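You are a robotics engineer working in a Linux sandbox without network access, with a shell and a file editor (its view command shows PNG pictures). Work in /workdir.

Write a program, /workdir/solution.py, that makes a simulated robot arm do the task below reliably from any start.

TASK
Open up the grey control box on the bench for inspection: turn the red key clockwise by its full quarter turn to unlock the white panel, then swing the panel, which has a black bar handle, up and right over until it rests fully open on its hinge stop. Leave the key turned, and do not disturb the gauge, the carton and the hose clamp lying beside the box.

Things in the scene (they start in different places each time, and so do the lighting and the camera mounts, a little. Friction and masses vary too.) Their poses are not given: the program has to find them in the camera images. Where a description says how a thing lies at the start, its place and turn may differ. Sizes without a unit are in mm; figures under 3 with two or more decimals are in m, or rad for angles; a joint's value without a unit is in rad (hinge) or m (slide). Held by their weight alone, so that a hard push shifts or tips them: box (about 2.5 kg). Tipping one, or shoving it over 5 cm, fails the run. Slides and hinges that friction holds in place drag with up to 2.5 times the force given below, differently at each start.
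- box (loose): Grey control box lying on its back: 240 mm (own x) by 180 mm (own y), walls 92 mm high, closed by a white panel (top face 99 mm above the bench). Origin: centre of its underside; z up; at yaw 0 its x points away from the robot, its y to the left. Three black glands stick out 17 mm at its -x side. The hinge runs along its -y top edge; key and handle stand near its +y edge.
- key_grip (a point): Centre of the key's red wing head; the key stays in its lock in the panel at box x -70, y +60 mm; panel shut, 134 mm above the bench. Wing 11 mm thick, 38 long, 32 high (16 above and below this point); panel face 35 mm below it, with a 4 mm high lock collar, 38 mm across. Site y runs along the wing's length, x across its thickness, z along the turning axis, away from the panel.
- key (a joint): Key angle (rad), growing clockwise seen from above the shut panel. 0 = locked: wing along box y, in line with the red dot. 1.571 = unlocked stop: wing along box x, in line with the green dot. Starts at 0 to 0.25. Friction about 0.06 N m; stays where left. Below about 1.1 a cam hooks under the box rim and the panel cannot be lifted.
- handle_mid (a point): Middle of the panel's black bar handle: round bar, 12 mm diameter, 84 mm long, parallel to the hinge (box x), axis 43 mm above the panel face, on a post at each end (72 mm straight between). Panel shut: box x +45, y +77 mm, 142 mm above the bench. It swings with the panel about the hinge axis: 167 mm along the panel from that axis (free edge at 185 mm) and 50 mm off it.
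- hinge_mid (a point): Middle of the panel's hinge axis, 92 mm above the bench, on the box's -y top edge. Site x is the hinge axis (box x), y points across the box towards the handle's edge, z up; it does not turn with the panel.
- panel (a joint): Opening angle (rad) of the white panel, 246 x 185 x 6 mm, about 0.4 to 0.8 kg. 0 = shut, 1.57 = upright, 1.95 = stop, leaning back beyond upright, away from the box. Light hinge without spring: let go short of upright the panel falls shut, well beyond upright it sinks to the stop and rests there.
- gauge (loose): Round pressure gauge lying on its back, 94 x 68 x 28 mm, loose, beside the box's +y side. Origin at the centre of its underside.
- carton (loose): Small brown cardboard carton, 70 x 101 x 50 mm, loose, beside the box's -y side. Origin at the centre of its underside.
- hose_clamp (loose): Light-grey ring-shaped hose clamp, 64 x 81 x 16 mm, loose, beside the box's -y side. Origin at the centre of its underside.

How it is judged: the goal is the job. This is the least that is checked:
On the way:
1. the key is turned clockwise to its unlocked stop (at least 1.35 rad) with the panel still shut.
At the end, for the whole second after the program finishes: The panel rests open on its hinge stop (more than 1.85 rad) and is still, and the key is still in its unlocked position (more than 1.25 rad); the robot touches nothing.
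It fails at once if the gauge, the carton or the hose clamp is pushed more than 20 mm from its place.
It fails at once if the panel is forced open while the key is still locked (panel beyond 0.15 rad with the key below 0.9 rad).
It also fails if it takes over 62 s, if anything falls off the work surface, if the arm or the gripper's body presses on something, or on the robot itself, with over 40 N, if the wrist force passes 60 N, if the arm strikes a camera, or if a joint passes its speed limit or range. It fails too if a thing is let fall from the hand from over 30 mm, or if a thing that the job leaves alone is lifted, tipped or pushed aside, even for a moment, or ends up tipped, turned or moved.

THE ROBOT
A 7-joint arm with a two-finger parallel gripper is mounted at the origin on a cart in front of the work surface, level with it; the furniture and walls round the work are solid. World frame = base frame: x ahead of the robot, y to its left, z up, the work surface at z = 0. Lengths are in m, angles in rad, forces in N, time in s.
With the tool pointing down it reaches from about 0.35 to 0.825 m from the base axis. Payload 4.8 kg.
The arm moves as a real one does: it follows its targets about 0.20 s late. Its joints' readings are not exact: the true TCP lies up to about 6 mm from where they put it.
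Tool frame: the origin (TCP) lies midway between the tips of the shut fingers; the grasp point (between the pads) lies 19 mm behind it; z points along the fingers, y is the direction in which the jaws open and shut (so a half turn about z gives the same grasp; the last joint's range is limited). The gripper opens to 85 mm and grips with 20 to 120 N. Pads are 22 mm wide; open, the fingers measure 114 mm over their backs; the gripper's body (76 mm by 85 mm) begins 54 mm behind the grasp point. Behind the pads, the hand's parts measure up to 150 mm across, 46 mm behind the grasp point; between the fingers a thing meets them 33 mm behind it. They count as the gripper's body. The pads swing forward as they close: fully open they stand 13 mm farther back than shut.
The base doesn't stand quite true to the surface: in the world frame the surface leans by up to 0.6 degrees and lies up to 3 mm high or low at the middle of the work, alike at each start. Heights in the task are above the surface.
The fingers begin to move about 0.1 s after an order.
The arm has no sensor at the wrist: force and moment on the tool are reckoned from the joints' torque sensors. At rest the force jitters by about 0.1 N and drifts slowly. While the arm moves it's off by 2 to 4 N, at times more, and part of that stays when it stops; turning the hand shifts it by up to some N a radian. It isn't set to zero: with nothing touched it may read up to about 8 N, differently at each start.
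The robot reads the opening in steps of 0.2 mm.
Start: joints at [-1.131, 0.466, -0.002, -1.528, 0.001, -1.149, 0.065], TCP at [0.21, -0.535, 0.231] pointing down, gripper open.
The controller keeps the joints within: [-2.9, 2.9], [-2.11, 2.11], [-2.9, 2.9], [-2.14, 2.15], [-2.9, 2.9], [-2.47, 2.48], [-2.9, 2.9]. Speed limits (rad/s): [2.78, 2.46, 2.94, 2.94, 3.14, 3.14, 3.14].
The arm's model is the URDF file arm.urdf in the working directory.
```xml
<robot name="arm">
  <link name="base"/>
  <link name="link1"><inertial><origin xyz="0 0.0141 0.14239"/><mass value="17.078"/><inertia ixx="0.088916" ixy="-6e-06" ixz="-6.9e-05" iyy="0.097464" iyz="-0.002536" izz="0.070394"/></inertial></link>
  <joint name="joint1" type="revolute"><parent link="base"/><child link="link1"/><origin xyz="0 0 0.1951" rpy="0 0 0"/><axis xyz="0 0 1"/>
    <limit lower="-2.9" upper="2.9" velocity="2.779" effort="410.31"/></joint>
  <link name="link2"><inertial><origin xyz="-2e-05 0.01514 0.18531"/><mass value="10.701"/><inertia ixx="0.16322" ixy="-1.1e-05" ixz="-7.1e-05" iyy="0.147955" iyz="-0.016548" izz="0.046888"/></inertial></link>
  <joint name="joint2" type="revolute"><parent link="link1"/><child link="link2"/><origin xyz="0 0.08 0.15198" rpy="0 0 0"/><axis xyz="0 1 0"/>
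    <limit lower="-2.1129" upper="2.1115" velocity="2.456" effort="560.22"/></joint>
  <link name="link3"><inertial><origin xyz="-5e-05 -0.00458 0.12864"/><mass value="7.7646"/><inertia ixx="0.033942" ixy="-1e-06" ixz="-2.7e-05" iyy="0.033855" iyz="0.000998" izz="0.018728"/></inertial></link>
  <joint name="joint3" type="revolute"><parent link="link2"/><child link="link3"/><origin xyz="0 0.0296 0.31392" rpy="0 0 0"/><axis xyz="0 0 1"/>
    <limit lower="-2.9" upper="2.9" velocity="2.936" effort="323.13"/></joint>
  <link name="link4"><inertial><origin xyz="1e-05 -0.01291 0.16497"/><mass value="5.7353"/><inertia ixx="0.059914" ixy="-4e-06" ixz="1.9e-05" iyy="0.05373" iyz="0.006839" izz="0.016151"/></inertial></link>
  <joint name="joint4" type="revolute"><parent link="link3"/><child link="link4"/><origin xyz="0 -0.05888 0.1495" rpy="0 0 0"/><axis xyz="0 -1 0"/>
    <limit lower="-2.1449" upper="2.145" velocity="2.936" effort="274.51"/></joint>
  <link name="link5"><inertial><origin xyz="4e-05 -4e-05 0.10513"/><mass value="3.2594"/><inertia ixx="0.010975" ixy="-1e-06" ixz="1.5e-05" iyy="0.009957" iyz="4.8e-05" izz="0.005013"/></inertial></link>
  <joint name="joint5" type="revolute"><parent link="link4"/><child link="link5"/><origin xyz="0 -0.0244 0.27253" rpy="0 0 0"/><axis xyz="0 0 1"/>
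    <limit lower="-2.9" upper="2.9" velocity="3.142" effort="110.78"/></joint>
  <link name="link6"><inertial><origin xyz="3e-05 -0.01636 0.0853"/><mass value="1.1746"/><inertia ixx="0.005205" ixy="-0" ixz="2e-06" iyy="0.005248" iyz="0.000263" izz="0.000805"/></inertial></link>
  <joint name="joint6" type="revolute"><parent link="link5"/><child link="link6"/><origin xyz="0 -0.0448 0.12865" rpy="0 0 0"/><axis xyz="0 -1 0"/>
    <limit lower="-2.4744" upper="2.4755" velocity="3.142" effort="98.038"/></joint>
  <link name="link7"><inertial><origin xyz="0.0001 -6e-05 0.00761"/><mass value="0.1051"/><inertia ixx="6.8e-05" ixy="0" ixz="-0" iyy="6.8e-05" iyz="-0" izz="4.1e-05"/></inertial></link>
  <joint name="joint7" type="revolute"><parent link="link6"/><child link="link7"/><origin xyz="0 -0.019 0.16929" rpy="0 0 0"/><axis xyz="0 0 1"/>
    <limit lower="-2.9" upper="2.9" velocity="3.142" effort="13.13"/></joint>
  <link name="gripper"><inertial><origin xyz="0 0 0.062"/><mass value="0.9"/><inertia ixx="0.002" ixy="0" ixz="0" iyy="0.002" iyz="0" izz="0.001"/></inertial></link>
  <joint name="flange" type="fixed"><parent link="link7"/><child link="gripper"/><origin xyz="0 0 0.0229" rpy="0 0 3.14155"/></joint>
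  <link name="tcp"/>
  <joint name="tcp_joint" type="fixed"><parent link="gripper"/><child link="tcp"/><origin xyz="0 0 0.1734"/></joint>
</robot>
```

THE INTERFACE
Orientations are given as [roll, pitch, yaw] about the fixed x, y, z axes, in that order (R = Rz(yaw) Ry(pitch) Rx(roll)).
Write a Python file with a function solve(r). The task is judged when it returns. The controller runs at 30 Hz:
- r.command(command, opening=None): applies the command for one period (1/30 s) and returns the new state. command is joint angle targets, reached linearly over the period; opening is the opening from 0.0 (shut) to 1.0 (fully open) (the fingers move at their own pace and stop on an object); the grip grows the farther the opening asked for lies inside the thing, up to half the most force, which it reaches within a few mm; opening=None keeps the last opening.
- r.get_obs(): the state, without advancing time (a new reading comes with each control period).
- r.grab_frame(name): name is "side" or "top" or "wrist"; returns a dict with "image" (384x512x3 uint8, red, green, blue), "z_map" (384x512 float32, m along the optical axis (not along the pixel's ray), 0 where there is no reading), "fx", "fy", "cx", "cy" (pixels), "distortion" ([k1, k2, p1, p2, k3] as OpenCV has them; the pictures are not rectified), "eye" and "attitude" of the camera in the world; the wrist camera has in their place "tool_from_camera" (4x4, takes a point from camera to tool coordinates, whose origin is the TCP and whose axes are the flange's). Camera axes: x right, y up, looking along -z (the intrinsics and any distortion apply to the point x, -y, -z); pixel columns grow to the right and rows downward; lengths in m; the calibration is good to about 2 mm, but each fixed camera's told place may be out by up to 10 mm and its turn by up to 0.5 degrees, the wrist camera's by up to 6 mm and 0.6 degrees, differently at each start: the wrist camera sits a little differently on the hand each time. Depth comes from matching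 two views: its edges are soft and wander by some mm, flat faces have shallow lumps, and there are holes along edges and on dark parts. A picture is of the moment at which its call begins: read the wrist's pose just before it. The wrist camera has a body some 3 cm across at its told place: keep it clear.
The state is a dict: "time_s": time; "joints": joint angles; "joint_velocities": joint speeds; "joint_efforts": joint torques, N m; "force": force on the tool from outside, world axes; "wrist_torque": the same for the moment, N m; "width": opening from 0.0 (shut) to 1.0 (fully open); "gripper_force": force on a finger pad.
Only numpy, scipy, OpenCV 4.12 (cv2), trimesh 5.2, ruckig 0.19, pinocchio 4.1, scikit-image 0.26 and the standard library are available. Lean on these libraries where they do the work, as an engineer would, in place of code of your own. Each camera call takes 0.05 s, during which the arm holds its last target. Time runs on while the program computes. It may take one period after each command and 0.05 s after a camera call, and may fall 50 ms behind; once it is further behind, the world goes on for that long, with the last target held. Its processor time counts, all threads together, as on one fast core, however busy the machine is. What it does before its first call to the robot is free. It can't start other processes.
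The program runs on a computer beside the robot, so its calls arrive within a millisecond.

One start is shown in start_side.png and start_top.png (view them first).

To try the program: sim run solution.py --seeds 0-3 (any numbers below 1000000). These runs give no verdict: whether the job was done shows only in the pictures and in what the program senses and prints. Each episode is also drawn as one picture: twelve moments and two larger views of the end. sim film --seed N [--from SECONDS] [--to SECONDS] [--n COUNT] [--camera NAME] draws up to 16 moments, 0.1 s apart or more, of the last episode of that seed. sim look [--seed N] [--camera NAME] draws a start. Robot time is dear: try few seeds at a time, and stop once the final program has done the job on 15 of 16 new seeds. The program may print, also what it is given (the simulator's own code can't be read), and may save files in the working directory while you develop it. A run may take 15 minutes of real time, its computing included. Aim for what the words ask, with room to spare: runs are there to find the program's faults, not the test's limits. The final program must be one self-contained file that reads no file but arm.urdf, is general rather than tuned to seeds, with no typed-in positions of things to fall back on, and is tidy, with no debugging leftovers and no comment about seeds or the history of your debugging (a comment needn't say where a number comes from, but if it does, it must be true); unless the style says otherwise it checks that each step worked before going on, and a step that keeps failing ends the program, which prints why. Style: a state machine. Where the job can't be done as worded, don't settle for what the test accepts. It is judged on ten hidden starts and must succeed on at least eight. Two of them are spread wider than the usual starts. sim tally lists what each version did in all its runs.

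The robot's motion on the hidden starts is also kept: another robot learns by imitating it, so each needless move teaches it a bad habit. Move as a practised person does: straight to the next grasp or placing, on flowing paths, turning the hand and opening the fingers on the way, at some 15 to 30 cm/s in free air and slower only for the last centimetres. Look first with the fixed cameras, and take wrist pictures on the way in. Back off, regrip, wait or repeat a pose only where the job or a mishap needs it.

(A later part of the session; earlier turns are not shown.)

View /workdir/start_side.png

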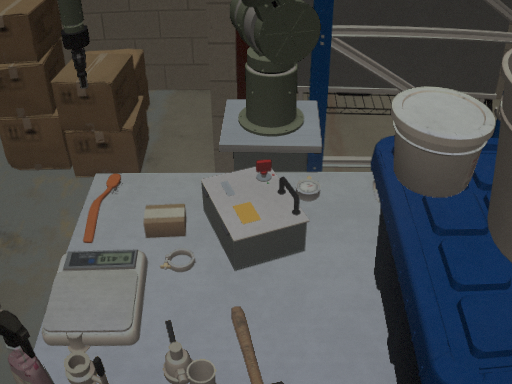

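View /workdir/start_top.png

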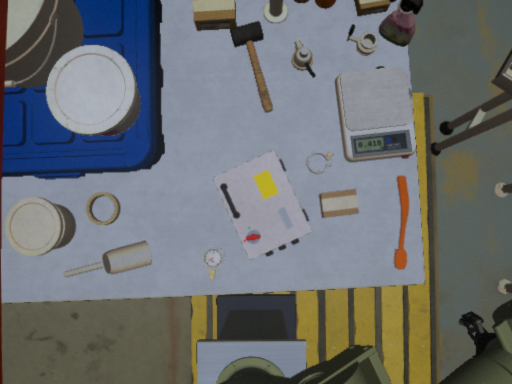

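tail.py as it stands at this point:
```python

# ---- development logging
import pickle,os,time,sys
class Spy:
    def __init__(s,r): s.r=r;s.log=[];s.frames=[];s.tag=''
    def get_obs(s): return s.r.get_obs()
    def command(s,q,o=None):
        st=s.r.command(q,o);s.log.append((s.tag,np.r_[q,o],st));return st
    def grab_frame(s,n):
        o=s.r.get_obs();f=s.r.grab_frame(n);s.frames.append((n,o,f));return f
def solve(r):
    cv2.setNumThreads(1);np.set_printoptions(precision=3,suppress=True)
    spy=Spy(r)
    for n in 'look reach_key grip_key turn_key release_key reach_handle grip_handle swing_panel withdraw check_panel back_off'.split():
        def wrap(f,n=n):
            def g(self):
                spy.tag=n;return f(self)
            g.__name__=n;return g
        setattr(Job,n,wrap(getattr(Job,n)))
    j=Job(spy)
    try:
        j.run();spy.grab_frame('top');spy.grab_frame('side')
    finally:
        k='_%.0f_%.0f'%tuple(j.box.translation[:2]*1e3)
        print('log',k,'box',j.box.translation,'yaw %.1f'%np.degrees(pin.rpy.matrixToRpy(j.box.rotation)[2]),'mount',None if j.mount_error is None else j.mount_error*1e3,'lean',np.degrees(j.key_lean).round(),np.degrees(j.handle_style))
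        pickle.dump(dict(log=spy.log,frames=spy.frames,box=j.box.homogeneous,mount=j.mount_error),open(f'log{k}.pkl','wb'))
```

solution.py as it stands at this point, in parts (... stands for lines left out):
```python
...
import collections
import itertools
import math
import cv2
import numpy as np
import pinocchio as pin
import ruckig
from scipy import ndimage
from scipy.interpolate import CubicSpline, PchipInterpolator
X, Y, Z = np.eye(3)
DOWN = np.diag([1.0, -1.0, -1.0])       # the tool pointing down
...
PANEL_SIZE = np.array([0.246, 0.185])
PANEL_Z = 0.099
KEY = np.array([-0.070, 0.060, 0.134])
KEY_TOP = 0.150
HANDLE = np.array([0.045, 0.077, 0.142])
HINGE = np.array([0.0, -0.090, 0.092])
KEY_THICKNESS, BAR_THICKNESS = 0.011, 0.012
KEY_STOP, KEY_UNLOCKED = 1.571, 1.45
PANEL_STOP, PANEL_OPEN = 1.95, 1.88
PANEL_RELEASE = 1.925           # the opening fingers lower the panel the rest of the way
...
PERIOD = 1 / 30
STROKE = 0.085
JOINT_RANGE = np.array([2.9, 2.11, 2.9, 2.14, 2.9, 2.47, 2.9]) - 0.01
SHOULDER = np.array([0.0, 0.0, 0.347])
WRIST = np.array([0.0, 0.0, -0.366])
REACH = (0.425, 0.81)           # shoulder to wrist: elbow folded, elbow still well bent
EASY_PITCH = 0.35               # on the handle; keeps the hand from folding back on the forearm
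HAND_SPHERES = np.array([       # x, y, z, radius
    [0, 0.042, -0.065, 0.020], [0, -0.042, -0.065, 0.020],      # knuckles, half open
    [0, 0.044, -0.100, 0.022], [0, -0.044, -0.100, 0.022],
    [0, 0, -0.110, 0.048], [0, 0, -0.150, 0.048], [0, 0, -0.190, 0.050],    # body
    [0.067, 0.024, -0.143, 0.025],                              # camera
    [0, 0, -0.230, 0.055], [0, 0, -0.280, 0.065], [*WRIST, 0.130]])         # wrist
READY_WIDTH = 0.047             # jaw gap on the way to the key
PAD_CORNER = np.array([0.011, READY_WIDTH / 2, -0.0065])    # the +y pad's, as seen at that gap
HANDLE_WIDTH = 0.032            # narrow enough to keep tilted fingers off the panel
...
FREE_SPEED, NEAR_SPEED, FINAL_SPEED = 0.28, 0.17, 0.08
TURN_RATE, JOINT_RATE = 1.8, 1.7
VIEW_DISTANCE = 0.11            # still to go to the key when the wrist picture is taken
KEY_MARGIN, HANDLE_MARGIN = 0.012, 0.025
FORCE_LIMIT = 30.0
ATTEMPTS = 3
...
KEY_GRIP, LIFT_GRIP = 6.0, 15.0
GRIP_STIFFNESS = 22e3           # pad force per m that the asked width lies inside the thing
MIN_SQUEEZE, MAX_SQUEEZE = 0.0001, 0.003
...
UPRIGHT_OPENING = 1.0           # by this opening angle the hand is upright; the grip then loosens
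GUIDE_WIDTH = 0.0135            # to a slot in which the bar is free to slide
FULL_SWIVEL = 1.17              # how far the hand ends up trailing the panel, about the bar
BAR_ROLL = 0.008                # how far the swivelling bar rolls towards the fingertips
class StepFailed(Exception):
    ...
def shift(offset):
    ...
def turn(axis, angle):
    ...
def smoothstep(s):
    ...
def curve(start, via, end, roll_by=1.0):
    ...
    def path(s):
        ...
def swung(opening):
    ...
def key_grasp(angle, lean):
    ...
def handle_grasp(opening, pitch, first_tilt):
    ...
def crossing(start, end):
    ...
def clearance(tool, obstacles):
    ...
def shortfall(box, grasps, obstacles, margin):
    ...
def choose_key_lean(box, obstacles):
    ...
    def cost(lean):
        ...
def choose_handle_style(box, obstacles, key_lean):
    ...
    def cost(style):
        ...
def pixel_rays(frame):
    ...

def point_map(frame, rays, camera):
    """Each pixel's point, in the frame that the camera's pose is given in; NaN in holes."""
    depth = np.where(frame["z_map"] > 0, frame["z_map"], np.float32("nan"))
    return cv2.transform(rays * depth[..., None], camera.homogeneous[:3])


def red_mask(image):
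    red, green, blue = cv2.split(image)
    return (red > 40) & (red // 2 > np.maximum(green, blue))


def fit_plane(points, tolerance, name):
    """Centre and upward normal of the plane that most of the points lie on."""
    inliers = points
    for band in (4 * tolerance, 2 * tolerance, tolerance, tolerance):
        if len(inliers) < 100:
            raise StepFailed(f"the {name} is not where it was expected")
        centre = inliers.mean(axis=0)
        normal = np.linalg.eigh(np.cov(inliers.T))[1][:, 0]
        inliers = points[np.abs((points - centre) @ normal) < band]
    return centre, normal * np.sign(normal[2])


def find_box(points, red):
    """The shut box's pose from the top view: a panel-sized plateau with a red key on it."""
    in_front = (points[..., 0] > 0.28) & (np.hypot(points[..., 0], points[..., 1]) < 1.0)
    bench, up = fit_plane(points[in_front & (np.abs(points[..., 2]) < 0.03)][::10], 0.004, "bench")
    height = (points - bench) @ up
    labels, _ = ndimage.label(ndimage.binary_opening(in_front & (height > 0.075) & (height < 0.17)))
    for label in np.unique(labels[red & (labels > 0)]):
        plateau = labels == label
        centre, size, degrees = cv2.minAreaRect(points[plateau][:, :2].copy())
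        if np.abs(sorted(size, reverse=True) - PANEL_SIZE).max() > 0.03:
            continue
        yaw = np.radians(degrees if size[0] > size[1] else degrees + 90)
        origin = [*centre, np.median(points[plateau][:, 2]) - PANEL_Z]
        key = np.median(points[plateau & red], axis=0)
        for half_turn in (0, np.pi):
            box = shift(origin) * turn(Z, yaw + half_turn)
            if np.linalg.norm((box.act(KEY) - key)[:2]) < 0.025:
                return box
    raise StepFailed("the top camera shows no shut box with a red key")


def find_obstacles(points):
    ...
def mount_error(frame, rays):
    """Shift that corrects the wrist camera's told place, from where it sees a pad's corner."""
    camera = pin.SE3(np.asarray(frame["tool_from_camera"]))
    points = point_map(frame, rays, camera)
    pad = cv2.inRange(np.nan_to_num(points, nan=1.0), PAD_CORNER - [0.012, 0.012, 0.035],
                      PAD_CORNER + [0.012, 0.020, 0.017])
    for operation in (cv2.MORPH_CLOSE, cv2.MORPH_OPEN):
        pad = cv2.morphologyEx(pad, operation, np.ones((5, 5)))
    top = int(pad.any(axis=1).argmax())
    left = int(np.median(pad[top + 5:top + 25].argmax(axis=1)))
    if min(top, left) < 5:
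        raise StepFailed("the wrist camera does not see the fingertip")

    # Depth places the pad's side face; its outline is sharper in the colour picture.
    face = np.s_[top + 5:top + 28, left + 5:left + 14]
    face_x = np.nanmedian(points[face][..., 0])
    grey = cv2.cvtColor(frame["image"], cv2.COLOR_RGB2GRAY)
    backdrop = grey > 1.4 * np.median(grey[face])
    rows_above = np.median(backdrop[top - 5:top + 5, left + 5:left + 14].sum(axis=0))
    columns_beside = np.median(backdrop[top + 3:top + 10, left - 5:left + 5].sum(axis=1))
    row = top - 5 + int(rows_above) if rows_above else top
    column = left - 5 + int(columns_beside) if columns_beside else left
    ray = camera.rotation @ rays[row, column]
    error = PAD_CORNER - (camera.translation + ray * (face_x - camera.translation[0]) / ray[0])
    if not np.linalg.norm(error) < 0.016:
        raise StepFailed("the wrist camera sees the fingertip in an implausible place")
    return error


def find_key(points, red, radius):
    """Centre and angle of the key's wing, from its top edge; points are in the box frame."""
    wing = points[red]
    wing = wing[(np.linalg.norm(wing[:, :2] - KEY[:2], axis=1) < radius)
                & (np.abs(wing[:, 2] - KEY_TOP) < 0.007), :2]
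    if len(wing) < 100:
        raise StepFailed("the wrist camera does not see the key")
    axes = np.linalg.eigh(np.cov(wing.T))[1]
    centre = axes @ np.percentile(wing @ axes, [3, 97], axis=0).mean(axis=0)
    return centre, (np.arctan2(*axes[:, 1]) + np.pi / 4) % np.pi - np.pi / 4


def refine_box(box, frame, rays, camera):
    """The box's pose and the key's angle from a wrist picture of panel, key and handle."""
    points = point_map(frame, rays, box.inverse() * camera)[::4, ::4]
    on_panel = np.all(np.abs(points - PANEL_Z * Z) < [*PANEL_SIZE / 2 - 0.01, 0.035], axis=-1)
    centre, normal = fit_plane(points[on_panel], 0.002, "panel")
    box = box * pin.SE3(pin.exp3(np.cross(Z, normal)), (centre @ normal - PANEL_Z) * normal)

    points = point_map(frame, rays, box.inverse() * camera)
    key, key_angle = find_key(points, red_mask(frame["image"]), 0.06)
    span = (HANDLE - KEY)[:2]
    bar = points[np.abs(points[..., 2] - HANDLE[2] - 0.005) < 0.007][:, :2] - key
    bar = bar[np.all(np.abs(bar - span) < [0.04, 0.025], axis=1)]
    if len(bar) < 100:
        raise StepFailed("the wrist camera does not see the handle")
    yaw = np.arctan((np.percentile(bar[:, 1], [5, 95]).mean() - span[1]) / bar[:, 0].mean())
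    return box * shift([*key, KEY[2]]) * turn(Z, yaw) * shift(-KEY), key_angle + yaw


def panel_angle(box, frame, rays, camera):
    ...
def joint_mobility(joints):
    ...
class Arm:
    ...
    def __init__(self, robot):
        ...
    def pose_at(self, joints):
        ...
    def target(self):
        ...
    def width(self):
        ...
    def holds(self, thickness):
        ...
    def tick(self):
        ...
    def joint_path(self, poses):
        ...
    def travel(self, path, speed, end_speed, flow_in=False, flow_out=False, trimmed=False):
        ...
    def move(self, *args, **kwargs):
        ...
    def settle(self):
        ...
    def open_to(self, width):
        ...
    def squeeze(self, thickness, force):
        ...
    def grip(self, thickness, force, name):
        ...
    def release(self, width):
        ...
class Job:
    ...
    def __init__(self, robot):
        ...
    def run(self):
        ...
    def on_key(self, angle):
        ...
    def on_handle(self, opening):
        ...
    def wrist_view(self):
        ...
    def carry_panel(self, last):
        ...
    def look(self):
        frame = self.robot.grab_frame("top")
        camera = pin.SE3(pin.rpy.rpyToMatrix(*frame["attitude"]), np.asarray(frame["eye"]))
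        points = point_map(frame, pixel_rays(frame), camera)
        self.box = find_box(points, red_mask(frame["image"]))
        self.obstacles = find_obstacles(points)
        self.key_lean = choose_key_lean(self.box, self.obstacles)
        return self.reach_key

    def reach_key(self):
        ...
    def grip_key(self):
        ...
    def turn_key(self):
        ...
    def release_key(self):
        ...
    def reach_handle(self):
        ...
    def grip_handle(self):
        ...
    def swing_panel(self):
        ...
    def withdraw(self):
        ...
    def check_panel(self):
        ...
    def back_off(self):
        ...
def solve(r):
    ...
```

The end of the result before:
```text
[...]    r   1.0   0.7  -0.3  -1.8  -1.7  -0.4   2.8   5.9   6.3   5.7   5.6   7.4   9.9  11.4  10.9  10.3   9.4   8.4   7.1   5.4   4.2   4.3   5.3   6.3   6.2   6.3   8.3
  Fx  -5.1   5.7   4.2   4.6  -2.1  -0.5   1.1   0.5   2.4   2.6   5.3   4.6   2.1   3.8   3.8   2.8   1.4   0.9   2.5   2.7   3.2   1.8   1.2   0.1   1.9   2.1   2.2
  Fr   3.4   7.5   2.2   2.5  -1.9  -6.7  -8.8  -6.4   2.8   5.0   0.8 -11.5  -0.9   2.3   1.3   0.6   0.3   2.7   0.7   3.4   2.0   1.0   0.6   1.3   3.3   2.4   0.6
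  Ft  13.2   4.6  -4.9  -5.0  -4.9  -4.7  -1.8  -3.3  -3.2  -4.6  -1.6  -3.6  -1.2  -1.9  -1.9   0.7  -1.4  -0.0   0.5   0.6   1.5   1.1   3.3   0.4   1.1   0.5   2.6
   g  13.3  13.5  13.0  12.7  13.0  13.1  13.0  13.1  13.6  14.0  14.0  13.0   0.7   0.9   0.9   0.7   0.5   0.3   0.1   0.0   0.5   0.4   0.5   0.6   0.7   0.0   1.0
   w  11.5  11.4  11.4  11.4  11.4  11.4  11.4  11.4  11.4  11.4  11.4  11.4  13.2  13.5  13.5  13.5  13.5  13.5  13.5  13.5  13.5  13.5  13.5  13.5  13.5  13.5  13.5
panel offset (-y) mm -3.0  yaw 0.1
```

```bash
cd /workdir; awk 'length>100' solution.py; for n in $(grep -oP '^[A-Z_, ]+(?= =)' solution.py | tr -d ','); do [ $(grep -cw $n solution.py) -lt 2 ] && echo unused $n; done; sed -n '52,72p' solution.py; sim run solution.py --seeds 2000-2003
```

```text
# The motion.
FREE_SPEED, NEAR_SPEED, FINAL_SPEED = 0.28, 0.17, 0.08
TURN_RATE, JOINT_RATE = 1.8, 1.7
VIEW_DISTANCE = 0.11            # still to go to the key when the wrist picture is taken
KEY_MARGIN, HANDLE_MARGIN = 0.012, 0.025
FORCE_LIMIT = 30.0
ATTEMPTS = 3

# The grip is light, so that the pads slide before the stiff arm can strain the box.
KEY_GRIP, LIFT_GRIP = 6.0, 15.0
GRIP_STIFFNESS = 22e3           # pad force per m that the asked width lies inside the thing
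MIN_SQUEEZE, MAX_SQUEEZE = 0.0001, 0.003

# The swing.
UPRIGHT_OPENING = 1.0           # by this opening angle the hand is upright; the grip then loosens
GUIDE_WIDTH = 0.0135            # to a slot in which the bar is free to slide
FULL_SWIVEL = 1.17              # how far the hand ends up trailing the panel, about the bar
BAR_ROLL = 0.008                # how far the swivelling bar rolls towards the fingertips


class StepFailed(Exception):
seed 2000: ran (16.55 s)
  peaks (forces smoothed over 0.04 s; joint_speed as a share of its limit): {'wrist_N': 1.4, 'joint_speed': 0.45}
  printed:
    reach_key failed: the wrist camera does not see the key
    reach_key failed: the wrist camera does not see the key
    reach_key failed: the wrist camera does not see the key
    Giving up after 3 failures.
seed 2001: ran (13.48 s)
  peaks (forces smoothed over 0.04 s; joint_speed as a share of its limit): {'wrist_N': 9.7, 'joint_speed': 0.49}
  printed:
    Done: key turned to 1.56 rad, panel open at 1.94 rad.
seed 2002: ran (14.48 s)
  peaks (forces smoothed over 0.04 s; joint_speed as a share of its limit): {'wrist_N': 23.39, 'joint_speed': 0.53}
  printed:
    Done: key turned to 1.58 rad, panel open at 1.95 rad.
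seed 2003: ran (13.32 s)
  peaks (forces smoothed over 0.04 s; joint_speed as a share of its limit): {'wrist_N': 11.93, 'joint_speed': 0.48}
  printed:
    Done: key turned to 1.57 rad, panel open at 1.94 rad.
seed 2000 drawn, picture: /workdir/pics/film_31_2000.png
seed 2001 drawn, picture: /workdir/pics/film_31_2001.png
seed 2002 drawn, picture: /workdir/pics/film_31_2002.png
seed 2003 drawn, picture: /workdir/pics/film_31_2003.png
4 run
```

View /workdir/pics/film_31_2000.png

```bash
cd /workdir; cp $(sim film --seed 2000 --from 2.3 --to 3.1 --n 8 --camera wrist | awk '{print $2}') m.png
```

View /workdir/m.png

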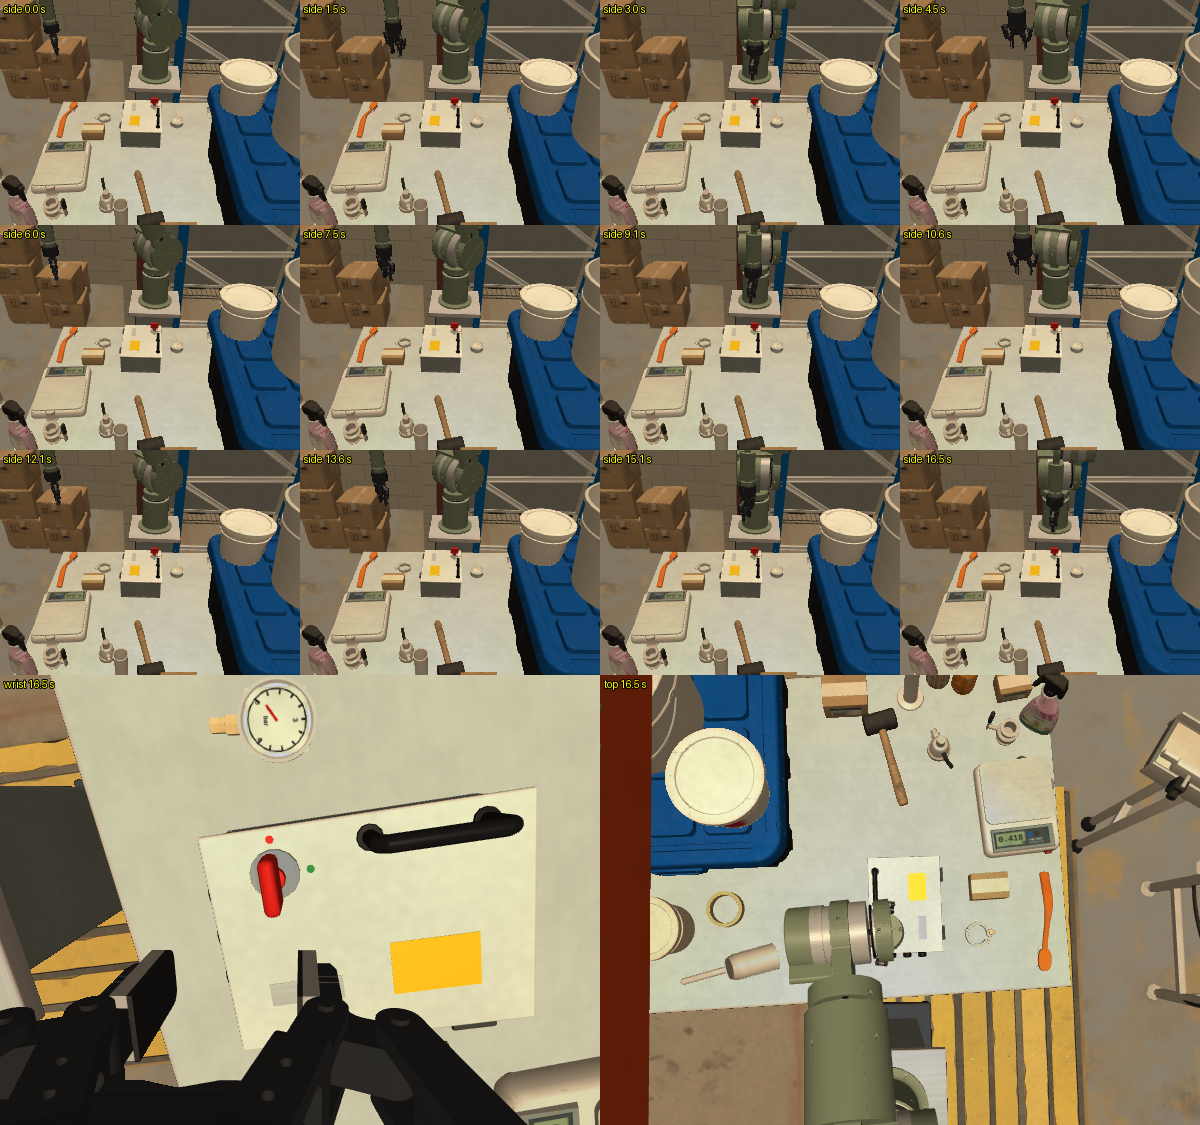

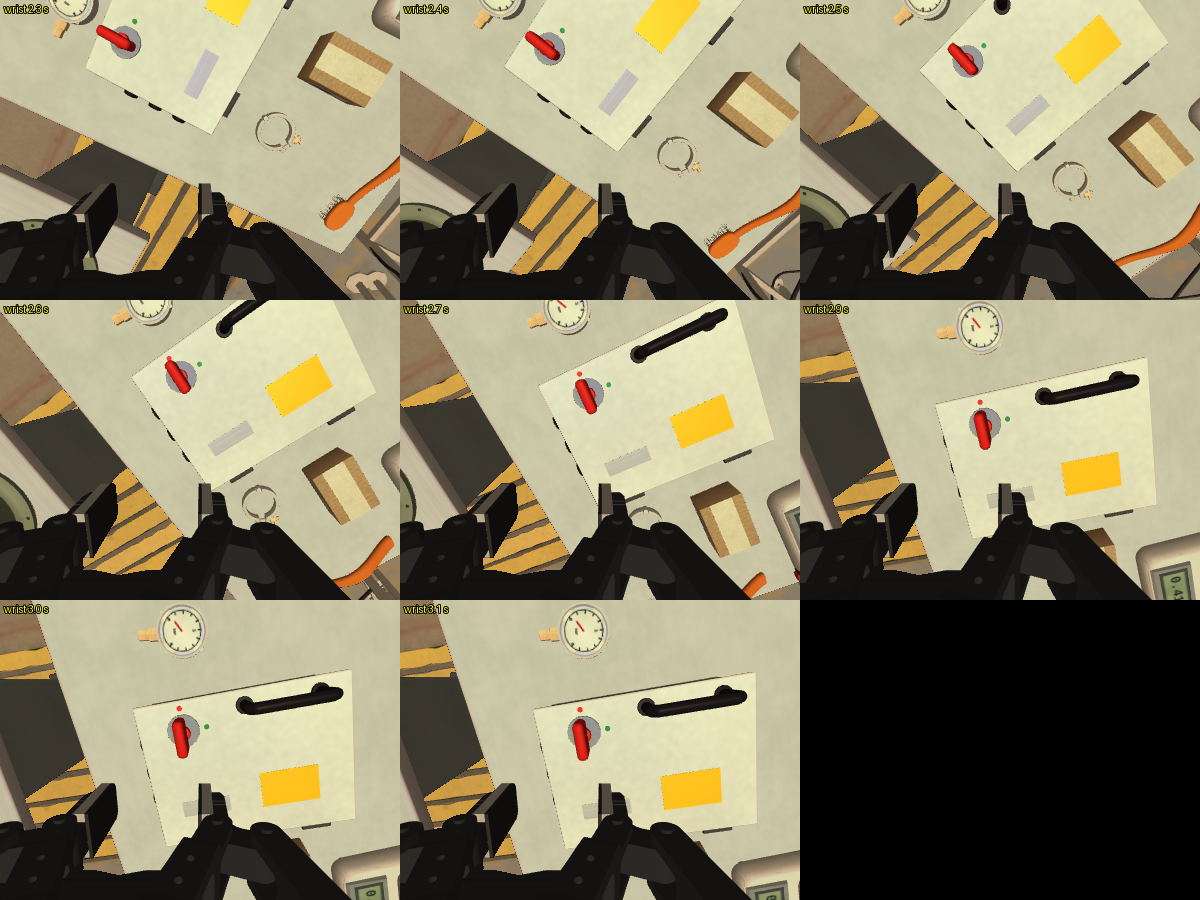

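```bash
cd /workdir; mv log_* old/; cat solution.py tail.py | sed 's/^ATTEMPTS = 3/ATTEMPTS = 1/; s/,np.degrees(j.handle_style))/,j.handle_style)/' > t.py; sim run t.py --seeds 2000; cat > an5.py <<'E'
import pickle,dev,glob
from solution import *
d=pickle.load(open(glob.glob('log_*')[0],'rb'));box=pin.SE3(d['box']);n,o,f=d['frames'][2]
rays=pixel_rays(f);e=mount_error(f,rays);P=point_map(f,rays,box.inverse()*pin.SE3(dev.fk(o['joints']))*shift(e)*pin.SE3(f['tool_from_camera']))
red=red_mask(f['image']);print(red.sum(),np.isfinite(P[red][:,0]).sum(),np.nanpercentile(P[red],[5,50,95],axis=0))
Q=P[::4,::4];m=np.all(np.abs(Q - PANEL_Z * Z) < [*PANEL_SIZE / 2 - 0.01, 0.035], axis=-1);print(m.sum(),fit_plane(Q[m],.002,''))
cv2.imwrite('m.png',np.hstack([f['image'][...,::-1],dev.col(P[...,2],.06,.2),np.dstack([red*255]*3).astype('u1')]))
E
python an5.py
```

View /workdir/m.png

```text
seed 2000: ran (4.25 s)
  peaks (forces smoothed over 0.04 s; joint_speed as a share of its limit): {'wrist_N': 1.09, 'joint_speed': 0.39}
  printed:
    reach_key failed: the wrist camera does not see the key
    Giving up after 1 failures.
    log _542_-51 box [ 0.542 -0.051  0.006] yaw -1.1 mount [-0.011  0.281  2.944] lean 0.0 None
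seed 2000 drawn, picture: /workdir/pics/film_32_2000.png
1 run
71 71 [[-0.0723  0.0512  0.0899]
 [-0.0643  0.0592  0.1097]
 [-0.0625  0.0828  0.1162]]
2842 (array([0.0024, 0.0014, 0.0913], dtype=float32), array([-0.0195, -0.0024,  0.9998]))
```

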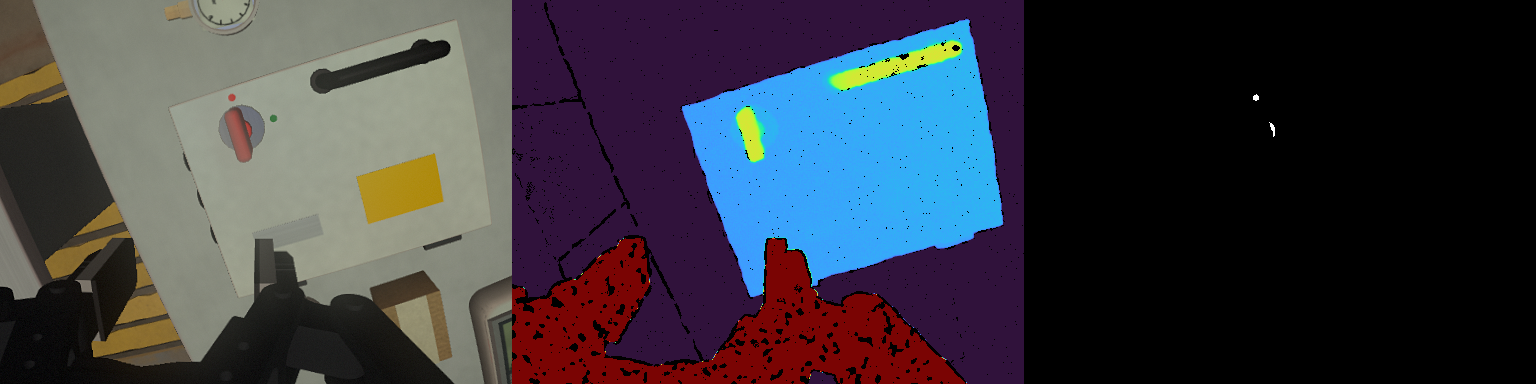

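```bash
cd /workdir; mv log_* old/; cp solution.py prev.py; python - <<'E'
s=open('solution.py').read()
def rep(a,b):
    global s
    assert s.count(a)==1,a
    s=s.replace(a,b)
a=s.index('def red_mask');b=s.index('def fit_plane')
s=s[:a]+'''def redness(colours):
    """How far red exceeds green, less any yellowness; glare hardly changes it."""
    red, green, blue = colours.astype(int).T
    return red - green - np.maximum(green - blue, 0)


def darkening(profile):
    """Where a row of grey values steps down, relative to its middle; zero without a clear step."""
    steps = np.diff(profile)
    return int(steps.argmin()) + 1 - len(profile) // 2 if steps.min() < -MIN_CONTRAST else 0


'''+s[b:]
rep("def find_box(points, red):","def find_box(points, image):")
rep("np.unique(labels[red & (labels > 0)])","np.flatnonzero(np.bincount(labels[labels > 0]) > 1000)")
a=s.index('        key = np.median(points[plateau & red]');b=s.index('    raise StepFailed("the top camera')
s=s[:a]+'''        red = redness(image[plateau])
        reddest = np.argsort(red)[-25:]
        key = np.median(points[plateau][reddest], axis=0)
        if red[reddest].mean() < np.median(red) + MIN_CONTRAST:
            continue
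        for half_turn in (0, np.pi):
            box = shift(origin) * turn(Z, yaw + half_turn)
            if np.linalg.norm((box.act(KEY) - key)[:2]) < 0.035:
                return box
'''+s[b:]
a=s.index('    backdrop = grey');b=s.index('    ray = camera.rotation')
s=s[:a]+'''    row = top + darkening(grey[top - 4:top + 4, left + 3:left + 14].mean(axis=1))
    column = left + darkening(grey[top + 3:top + 10, left - 4:left + 4].mean(axis=0))
'''+s[b:]
a=s.index('    wing = points[red]');b=s.index('    axes = np.linalg.eigh(np.cov(wing')
s=s[:a]+'''    level = np.abs(points[..., 2] - KEY_TOP) < 0.007
    near = np.linalg.norm(points[level][:, :2] - KEY[:2], axis=1) < radius
    red = redness(image[level][near])
    if np.count_nonzero(red > MIN_CONTRAST) < 100:
        raise StepFailed("the wrist camera does not see the key")
    wing = points[level][near][red > 0.4 * np.percentile(red, 90), :2]
'''+s[b:]
rep("def find_key(points, red, radius)","def find_key(points, image, radius)")
s=s.replace('red_mask(frame["image"])','frame["image"]')
rep("# The motion.\n","MIN_CONTRAST = 10               # least difference in 8-bit levels that counts in a picture\n\n# The motion.\n")
open('solution.py','w').write(s)
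E
sed -i "s/red_mask(f\['image'\])/f['image']/" rad.py off.py
cat > vis.py <<'E'
import pickle,dev,glob,prev,time
from solution import *
np.set_printoptions(precision=2,suppress=True,linewidth=190);rng=np.random.default_rng(0);cv2.setNumThreads(1)
u,v=np.meshgrid(np.arange(512),np.arange(384))
def mess(f,on):
    if not on:return f
    g=rng.uniform(.3,.65)*np.exp(-((u-rng.uniform(190,300))**2+(v-rng.uniform(110,260))**2)/2/rng.uniform(25,90)**2)[...,None]
    im=f['image']*rng.uniform(.5,1.3)*rng.uniform(.88,1.12,3);return {**f,'image':np.clip(im*(1-g)+255*g+rng.normal(0,3,im.shape),0,255).astype('u1')}
for fn in glob.glob('old/log_*'):
    Fr=pickle.load(open(fn,'rb'))['frames'];rays=pixel_rays(Fr[0][2]);f=Fr[1][2];P=point_map(f,pixel_rays(f),pin.SE3(pin.rpy.rpyToMatrix(*f['attitude']),f['eye']));out=[]
    for i in range(25):
        try:
            box=find_box(P,mess(Fr[1][2],i)['image']);_,o,f=Fr[2];f=mess(f,i);t=time.time();e=mount_error(f,rays);cam=lambda o:pin.SE3(dev.fk(o['joints']))*shift(e)*pin.SE3(f['tool_from_camera'])
            b,a=refine_box(box,f,rays,cam(o));t=time.time()-t;k=0
            if Fr[3][0]=='wrist': k=find_key(point_map(Fr[3][2],rays,b.inverse()*cam(Fr[3][1])),mess(Fr[3][2],i)['image'],.03)[1]
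            out.append([*e*1e3,*b.act(KEY)*1e3,pin.rpy.matrixToRpy(b.rotation)[2],a,k])
        except StepFailed as x: print(x)
    out=np.array(out);print(fn,prev.mount_error(Fr[2][2],rays)*1e3,out[0],'%.3f'%t,'\n   dev',abs(out-out[0]).max(0))
E
python vis.py; python off.py | head -9
```

```text
old/log_538_-123.pkl [-0.3  -0.83  2.69] [ -0.3   -0.83   2.69 500.78 -38.14 130.13  -0.48   0.15   1.57] 0.010 
   dev [0.   0.   0.   0.08 0.05 0.   0.   0.02 0.02]
old/log_542_-51.pkl [-0.01  0.28  2.94] [ -0.01   0.28   2.94 472.86   6.23 130.8    0.01   0.02   0.  ] 0.009 
   dev [0.   0.   0.   0.28 0.69 0.01 0.01 0.01 0.  ]
old/log_680_42.pkl [ 0.2  -3.05  2.44] [  0.2   -3.05   2.44 588.1   62.51 130.83   0.48   0.16   1.57] 0.010 
   dev [0.   0.   0.   0.14 0.39 0.   0.   0.02 0.01]
old/log_613_83.pkl [ 1.67 -2.31  2.77] [  1.67  -1.54   5.51 541.65 144.46 129.44   0.01   0.16   1.59] 0.010 
   dev [0.   0.   0.   0.05 0.38 0.   0.   0.01 0.04]
(np.float64(0.0), array([0.175, 0.   ])) [ 0.472 -0.019 -0.014] [ 0.     0.    -0.313] 0.07461714744567871
   [-0.857 -0.47  -3.936] [434.264  58.422 129.913] [ 0.001 -0.012 -0.302] 0.223 0.01
   [-1.05  -0.469 -3.447] [434.172  58.465 129.381] [ 0.002 -0.012 -0.303] 0.226 0.01
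(np.float64(0.0), array([0.349, 0.   ])) [ 0.571 -0.035 -0.01 ] [ 0.    0.   -0.16] 0.060051918029785156
   [-3.766 -1.988 -2.765] [513.437  39.701 131.73 ] [ 0.002 -0.016 -0.139] 0.114 0.009
   [-4.063 -1.977 -1.976] [512.854  39.735 130.715] [ 0.001 -0.016 -0.138] 0.13 0.009
(np.float64(0.0), array([0.349, 0.   ])) [0.533 0.012 0.002] [ 0.    -0.     0.054] 0.0630807876586914
   [ 0.089 -2.266  5.507] [466.222  75.575 130.052] [-0.003 -0.012  0.046] 0.057 0.008
   [ 0.206 -2.27   5.235] [466.492  75.93  130.168] [-0.003 -0.012  0.046] 0.058 0.009
```

```bash
cd /workdir; awk 'length>100' solution.py; sim run solution.py --seeds 2000,3000-3003 | grep -v drawn
```

```text
seed 2000: ran (13.42 s)
  peaks (forces smoothed over 0.04 s; joint_speed as a share of its limit): {'wrist_N': 9.39, 'joint_speed': 0.48}
  printed:
    Done: key turned to 1.57 rad, panel open at 1.94 rad.
seed 3000: ran (13.15 s)
  peaks (forces smoothed over 0.04 s; joint_speed as a share of its limit): {'wrist_N': 9.8, 'joint_speed': 0.49}
  printed:
    Done: key turned to 1.58 rad, panel open at 1.93 rad.
seed 3001: ran (13.42 s)
  peaks (forces smoothed over 0.04 s; joint_speed as a share of its limit): {'wrist_N': 10.39, 'joint_speed': 0.49}
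  printed:
    Done: key turned to 1.57 rad, panel open at 1.94 rad.
seed 3002: ran (12.95 s)
  peaks (forces smoothed over 0.04 s; joint_speed as a share of its limit): {'wrist_N': 7.94, 'joint_speed': 0.48}
  printed:
    Done: key turned to 1.58 rad, panel open at 1.95 rad.
seed 3003: ran (13.12 s)
  peaks (forces smoothed over 0.04 s; joint_speed as a share of its limit): {'wrist_N': 9.09, 'joint_speed': 0.49}
  printed:
    Done: key turned to 1.57 rad, panel open at 1.95 rad.
5 run
```

```bash
cd /workdir; sim run solution.py --seeds 3004-3009 | grep -v -e drawn -e printed:
```

```text
seed 3004: ran (13.35 s)
  peaks (forces smoothed over 0.04 s; joint_speed as a share of its limit): {'wrist_N': 7.67, 'joint_speed': 0.48}
    Done: key turned to 1.56 rad, panel open at 1.93 rad.
seed 3005: ran (13.75 s)
  peaks (forces smoothed over 0.04 s; joint_speed as a share of its limit): {'wrist_N': 11.08, 'joint_speed': 0.48}
    Done: key turned to 1.58 rad, panel open at 1.93 rad.
seed 3006: ran (13.18 s)
  peaks (forces smoothed over 0.04 s; joint_speed as a share of its limit): {'wrist_N': 11.29, 'joint_speed': 0.49}
    Done: key turned to 1.57 rad, panel open at 1.95 rad.
seed 3007: ran (12.92 s)
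  peaks (forces smoothed over 0.04 s; joint_speed as a share of its limit): {'wrist_N': 10.04, 'joint_speed': 0.48}
    Done: key turned to 1.58 rad, panel open at 1.93 rad.
seed 3008: ran (13.52 s)
  peaks (forces smoothed over 0.04 s; joint_speed as a share of its limit): {'wrist_N': 10.24, 'joint_speed': 0.49}
    Done: key turned to 1.57 rad, panel open at 1.93 rad.
seed 3009: ran (13.52 s)
  peaks (forces smoothed over 0.04 s; joint_speed as a share of its limit): {'wrist_N': 9.46, 'joint_speed': 0.49}
    Done: key turned to 1.58 rad, panel open at 1.94 rad.
6 run
```

```bash
cd /workdir; sim run solution.py --seeds 3010-3015 | grep -v -e drawn -e printed:
for s in $(seq 3000 3015); do cp $(sim film --seed $s --n 2 --camera side | awk '{print $2}') looks/se_$s.png; done; python -c "
import cv2;print(cv2.imread('looks/se_3000.png').shape)"
```

```text
seed 3010: ran (13.62 s)
  peaks (forces smoothed over 0.04 s; joint_speed as a share of its limit): {'wrist_N': 9.84, 'joint_speed': 0.49}
    Done: key turned to 1.57 rad, panel open at 1.94 rad.
seed 3011: ran (13.15 s)
  peaks (forces smoothed over 0.04 s; joint_speed as a share of its limit): {'wrist_N': 8.92, 'joint_speed': 0.49}
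    Done: key turned to 1.58 rad, panel open at 1.94 rad.
seed 3012: ran (13.38 s)
  peaks (forces smoothed over 0.04 s; joint_speed as a share of its limit): {'wrist_N': 11.3, 'joint_speed': 0.48}
    Done: key turned to 1.57 rad, panel open at 1.94 rad.
seed 3013: ran (13.72 s)
  peaks (forces smoothed over 0.04 s; joint_speed as a share of its limit): {'wrist_N': 9.44, 'joint_speed': 0.48}
    Done: key turned to 1.58 rad, panel open at 1.94 rad.
seed 3014: ran (13.35 s)
  peaks (forces smoothed over 0.04 s; joint_speed as a share of its limit): {'wrist_N': 13.88, 'joint_speed': 0.49}
    Done: key turned to 1.57 rad, panel open at 1.94 rad.
seed 3015: ran (13.12 s)
  peaks (forces smoothed over 0.04 s; joint_speed as a share of its limit): {'wrist_N': 10.64, 'joint_speed': 0.48}
    Done: key turned to 1.57 rad, panel open at 1.95 rad.
6 run
(450, 1200, 3)
```

```bash
cd /workdir; python -c "
import cv2,numpy as np
E=[];D=[]
for s in range(3000,3016):
    im=cv2.imread(f'looks/se_{s}.png');a,b=im[140:360,140:460],im[140:360,740:1060]
    g=lambda x:cv2.cvtColor(x,cv2.COLOR_BGR2GRAY)
    E.append(cv2.resize(b,None,fx=1.4,fy=1.4));D.append(cv2.resize(np.dstack([g(a),g(b),g(a)]),None,fx=1.4,fy=1.4))
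for n,L in(('m.png',E),('m2.png',D)):cv2.imwrite(n,np.vstack([np.hstack(L[i:i+4]) for i in range(0,16,4)]))"; sim tally | tail -20
```

View /workdir/m.png

View /workdir/m2.png

```text
versions 1-3: 5 runs
version 4, t.py: 1 runs, on seeds 5; peak wrist force 64 N, highest fall 0 mm, largest shift of a thing to be left alone 1 mm
version 5, t.py: 1 runs, on seeds 5; peak wrist force 50 N, highest fall 0 mm, largest shift of a thing to be left alone 0 mm
version 6, t.py: 3 runs, on seeds 9,23-24; peak wrist force 34 N, highest fall 0 mm, largest shift of a thing to be left alone 0 mm
version 7, t.py: 3 runs, on seeds 2,23,59; peak wrist force 25 N, highest fall 0 mm, largest shift of a thing to be left alone 0 mm
version 8, t.py: 3 runs, on seeds 2,13,32; peak wrist force 20 N, highest fall 0 mm, largest shift of a thing to be left alone 0 mm
version 9, solution.py: 4 runs, on seeds 1000-1003; peak wrist force 80 N, highest fall 0 mm, largest shift of a thing to be left alone 0 mm
version 10, t.py: 1 runs, on seeds 1000; peak wrist force 33 N, highest fall 0 mm, largest shift of a thing to be left alone 0 mm
version 11, t.py: 3 runs, on seeds 9,23,1000; peak wrist force 60 N, highest fall 0 mm, largest shift of a thing to be left alone 60 mm
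version 12, t.py: 3 runs, on seeds 9,23,1000; peak wrist force 19 N, highest fall 0 mm, largest shift of a thing to be left alone 0 mm
version 13, solution.py: 4 runs, on seeds 2000-2003; peak wrist force 23 N, highest fall 0 mm, largest shift of a thing to be left alone 0 mm
version 14, t.py: 1 runs, on seeds 2000; peak wrist force 1 N, highest fall 0 mm, largest shift of a thing to be left alone 0 mm
version 15, solution.py as it stands: 17 runs, on seeds 2000,3000-3015; peak wrist force 14 N, highest fall 0 mm, largest shift of a thing to be left alone 0 mm
```

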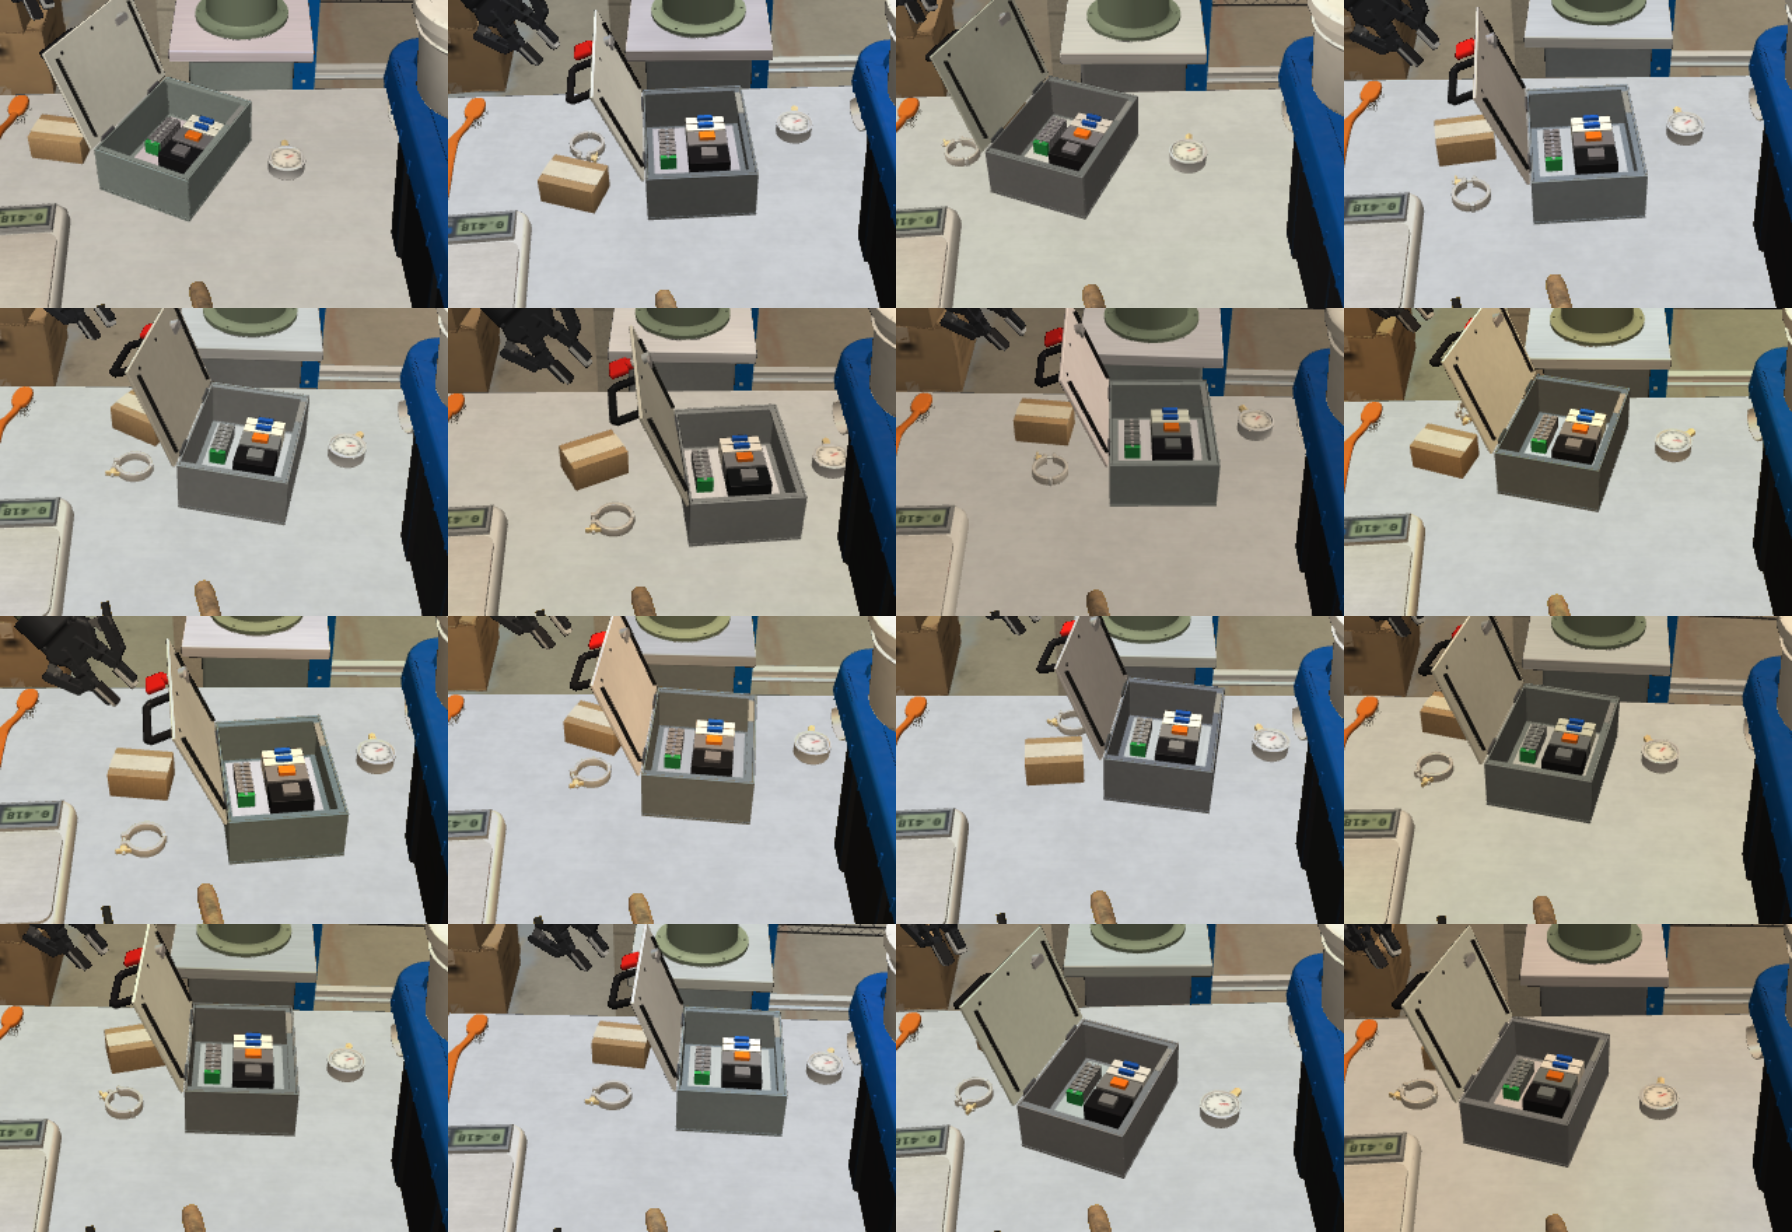

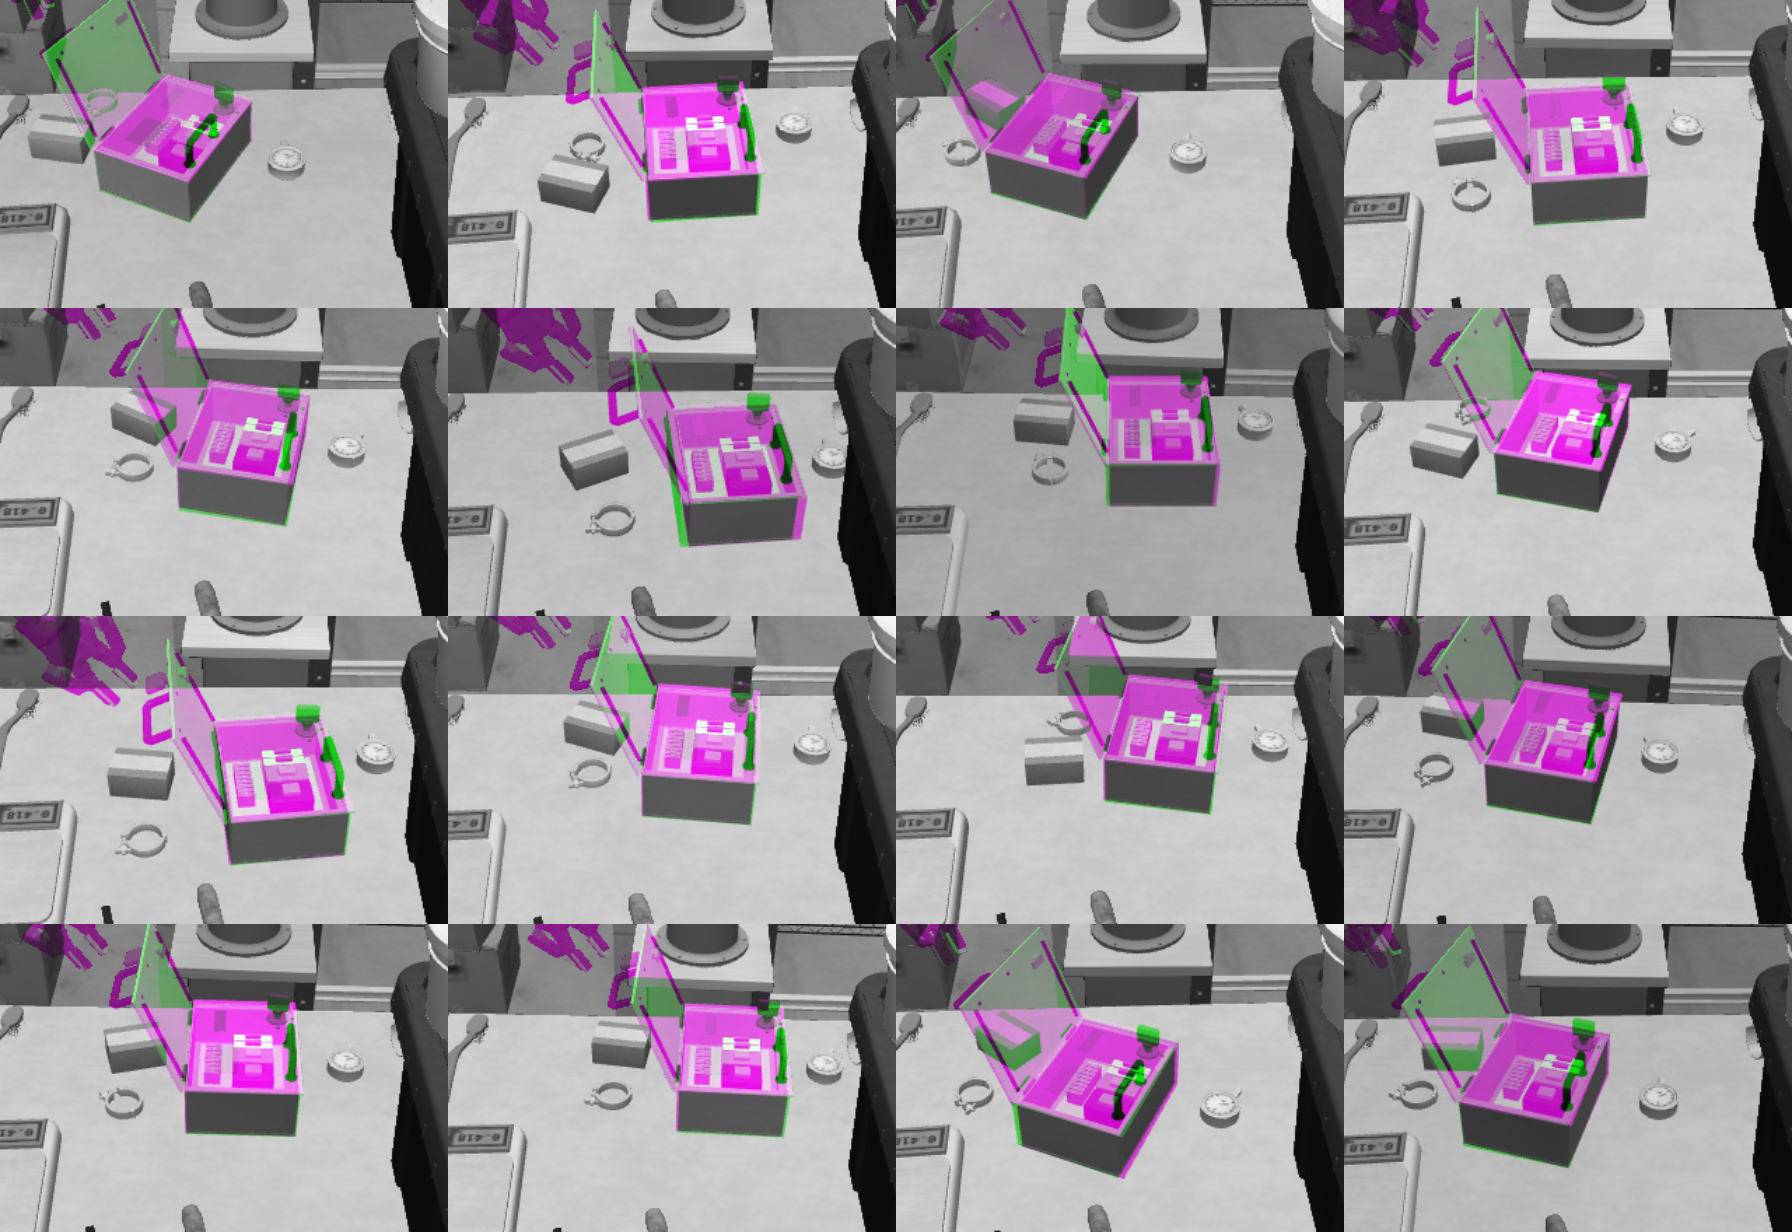

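```bash
cd /workdir; rm -rf an.py an[2-5].py cap.py cap2.py cap0.pkl dev.py hov?.pkl looks m.png m2.png off.py old plot.py summ.py survey.py survey.npy t.py tail.py fing.py rad.py ident.py vis.py prev.py __pycache__; ls; grep -niE 'seed|debug|pickle|open\(' solution.py; sim tally | tail -1
```

```text
arm.urdf
pics
solution.py
start_side.png
start_top.png
version 15, solution.py as it stands: 17 runs, on seeds 2000,3000-3015; peak wrist force 14 N, highest fall 0 mm, largest shift of a thing to be left alone 0 mm
```

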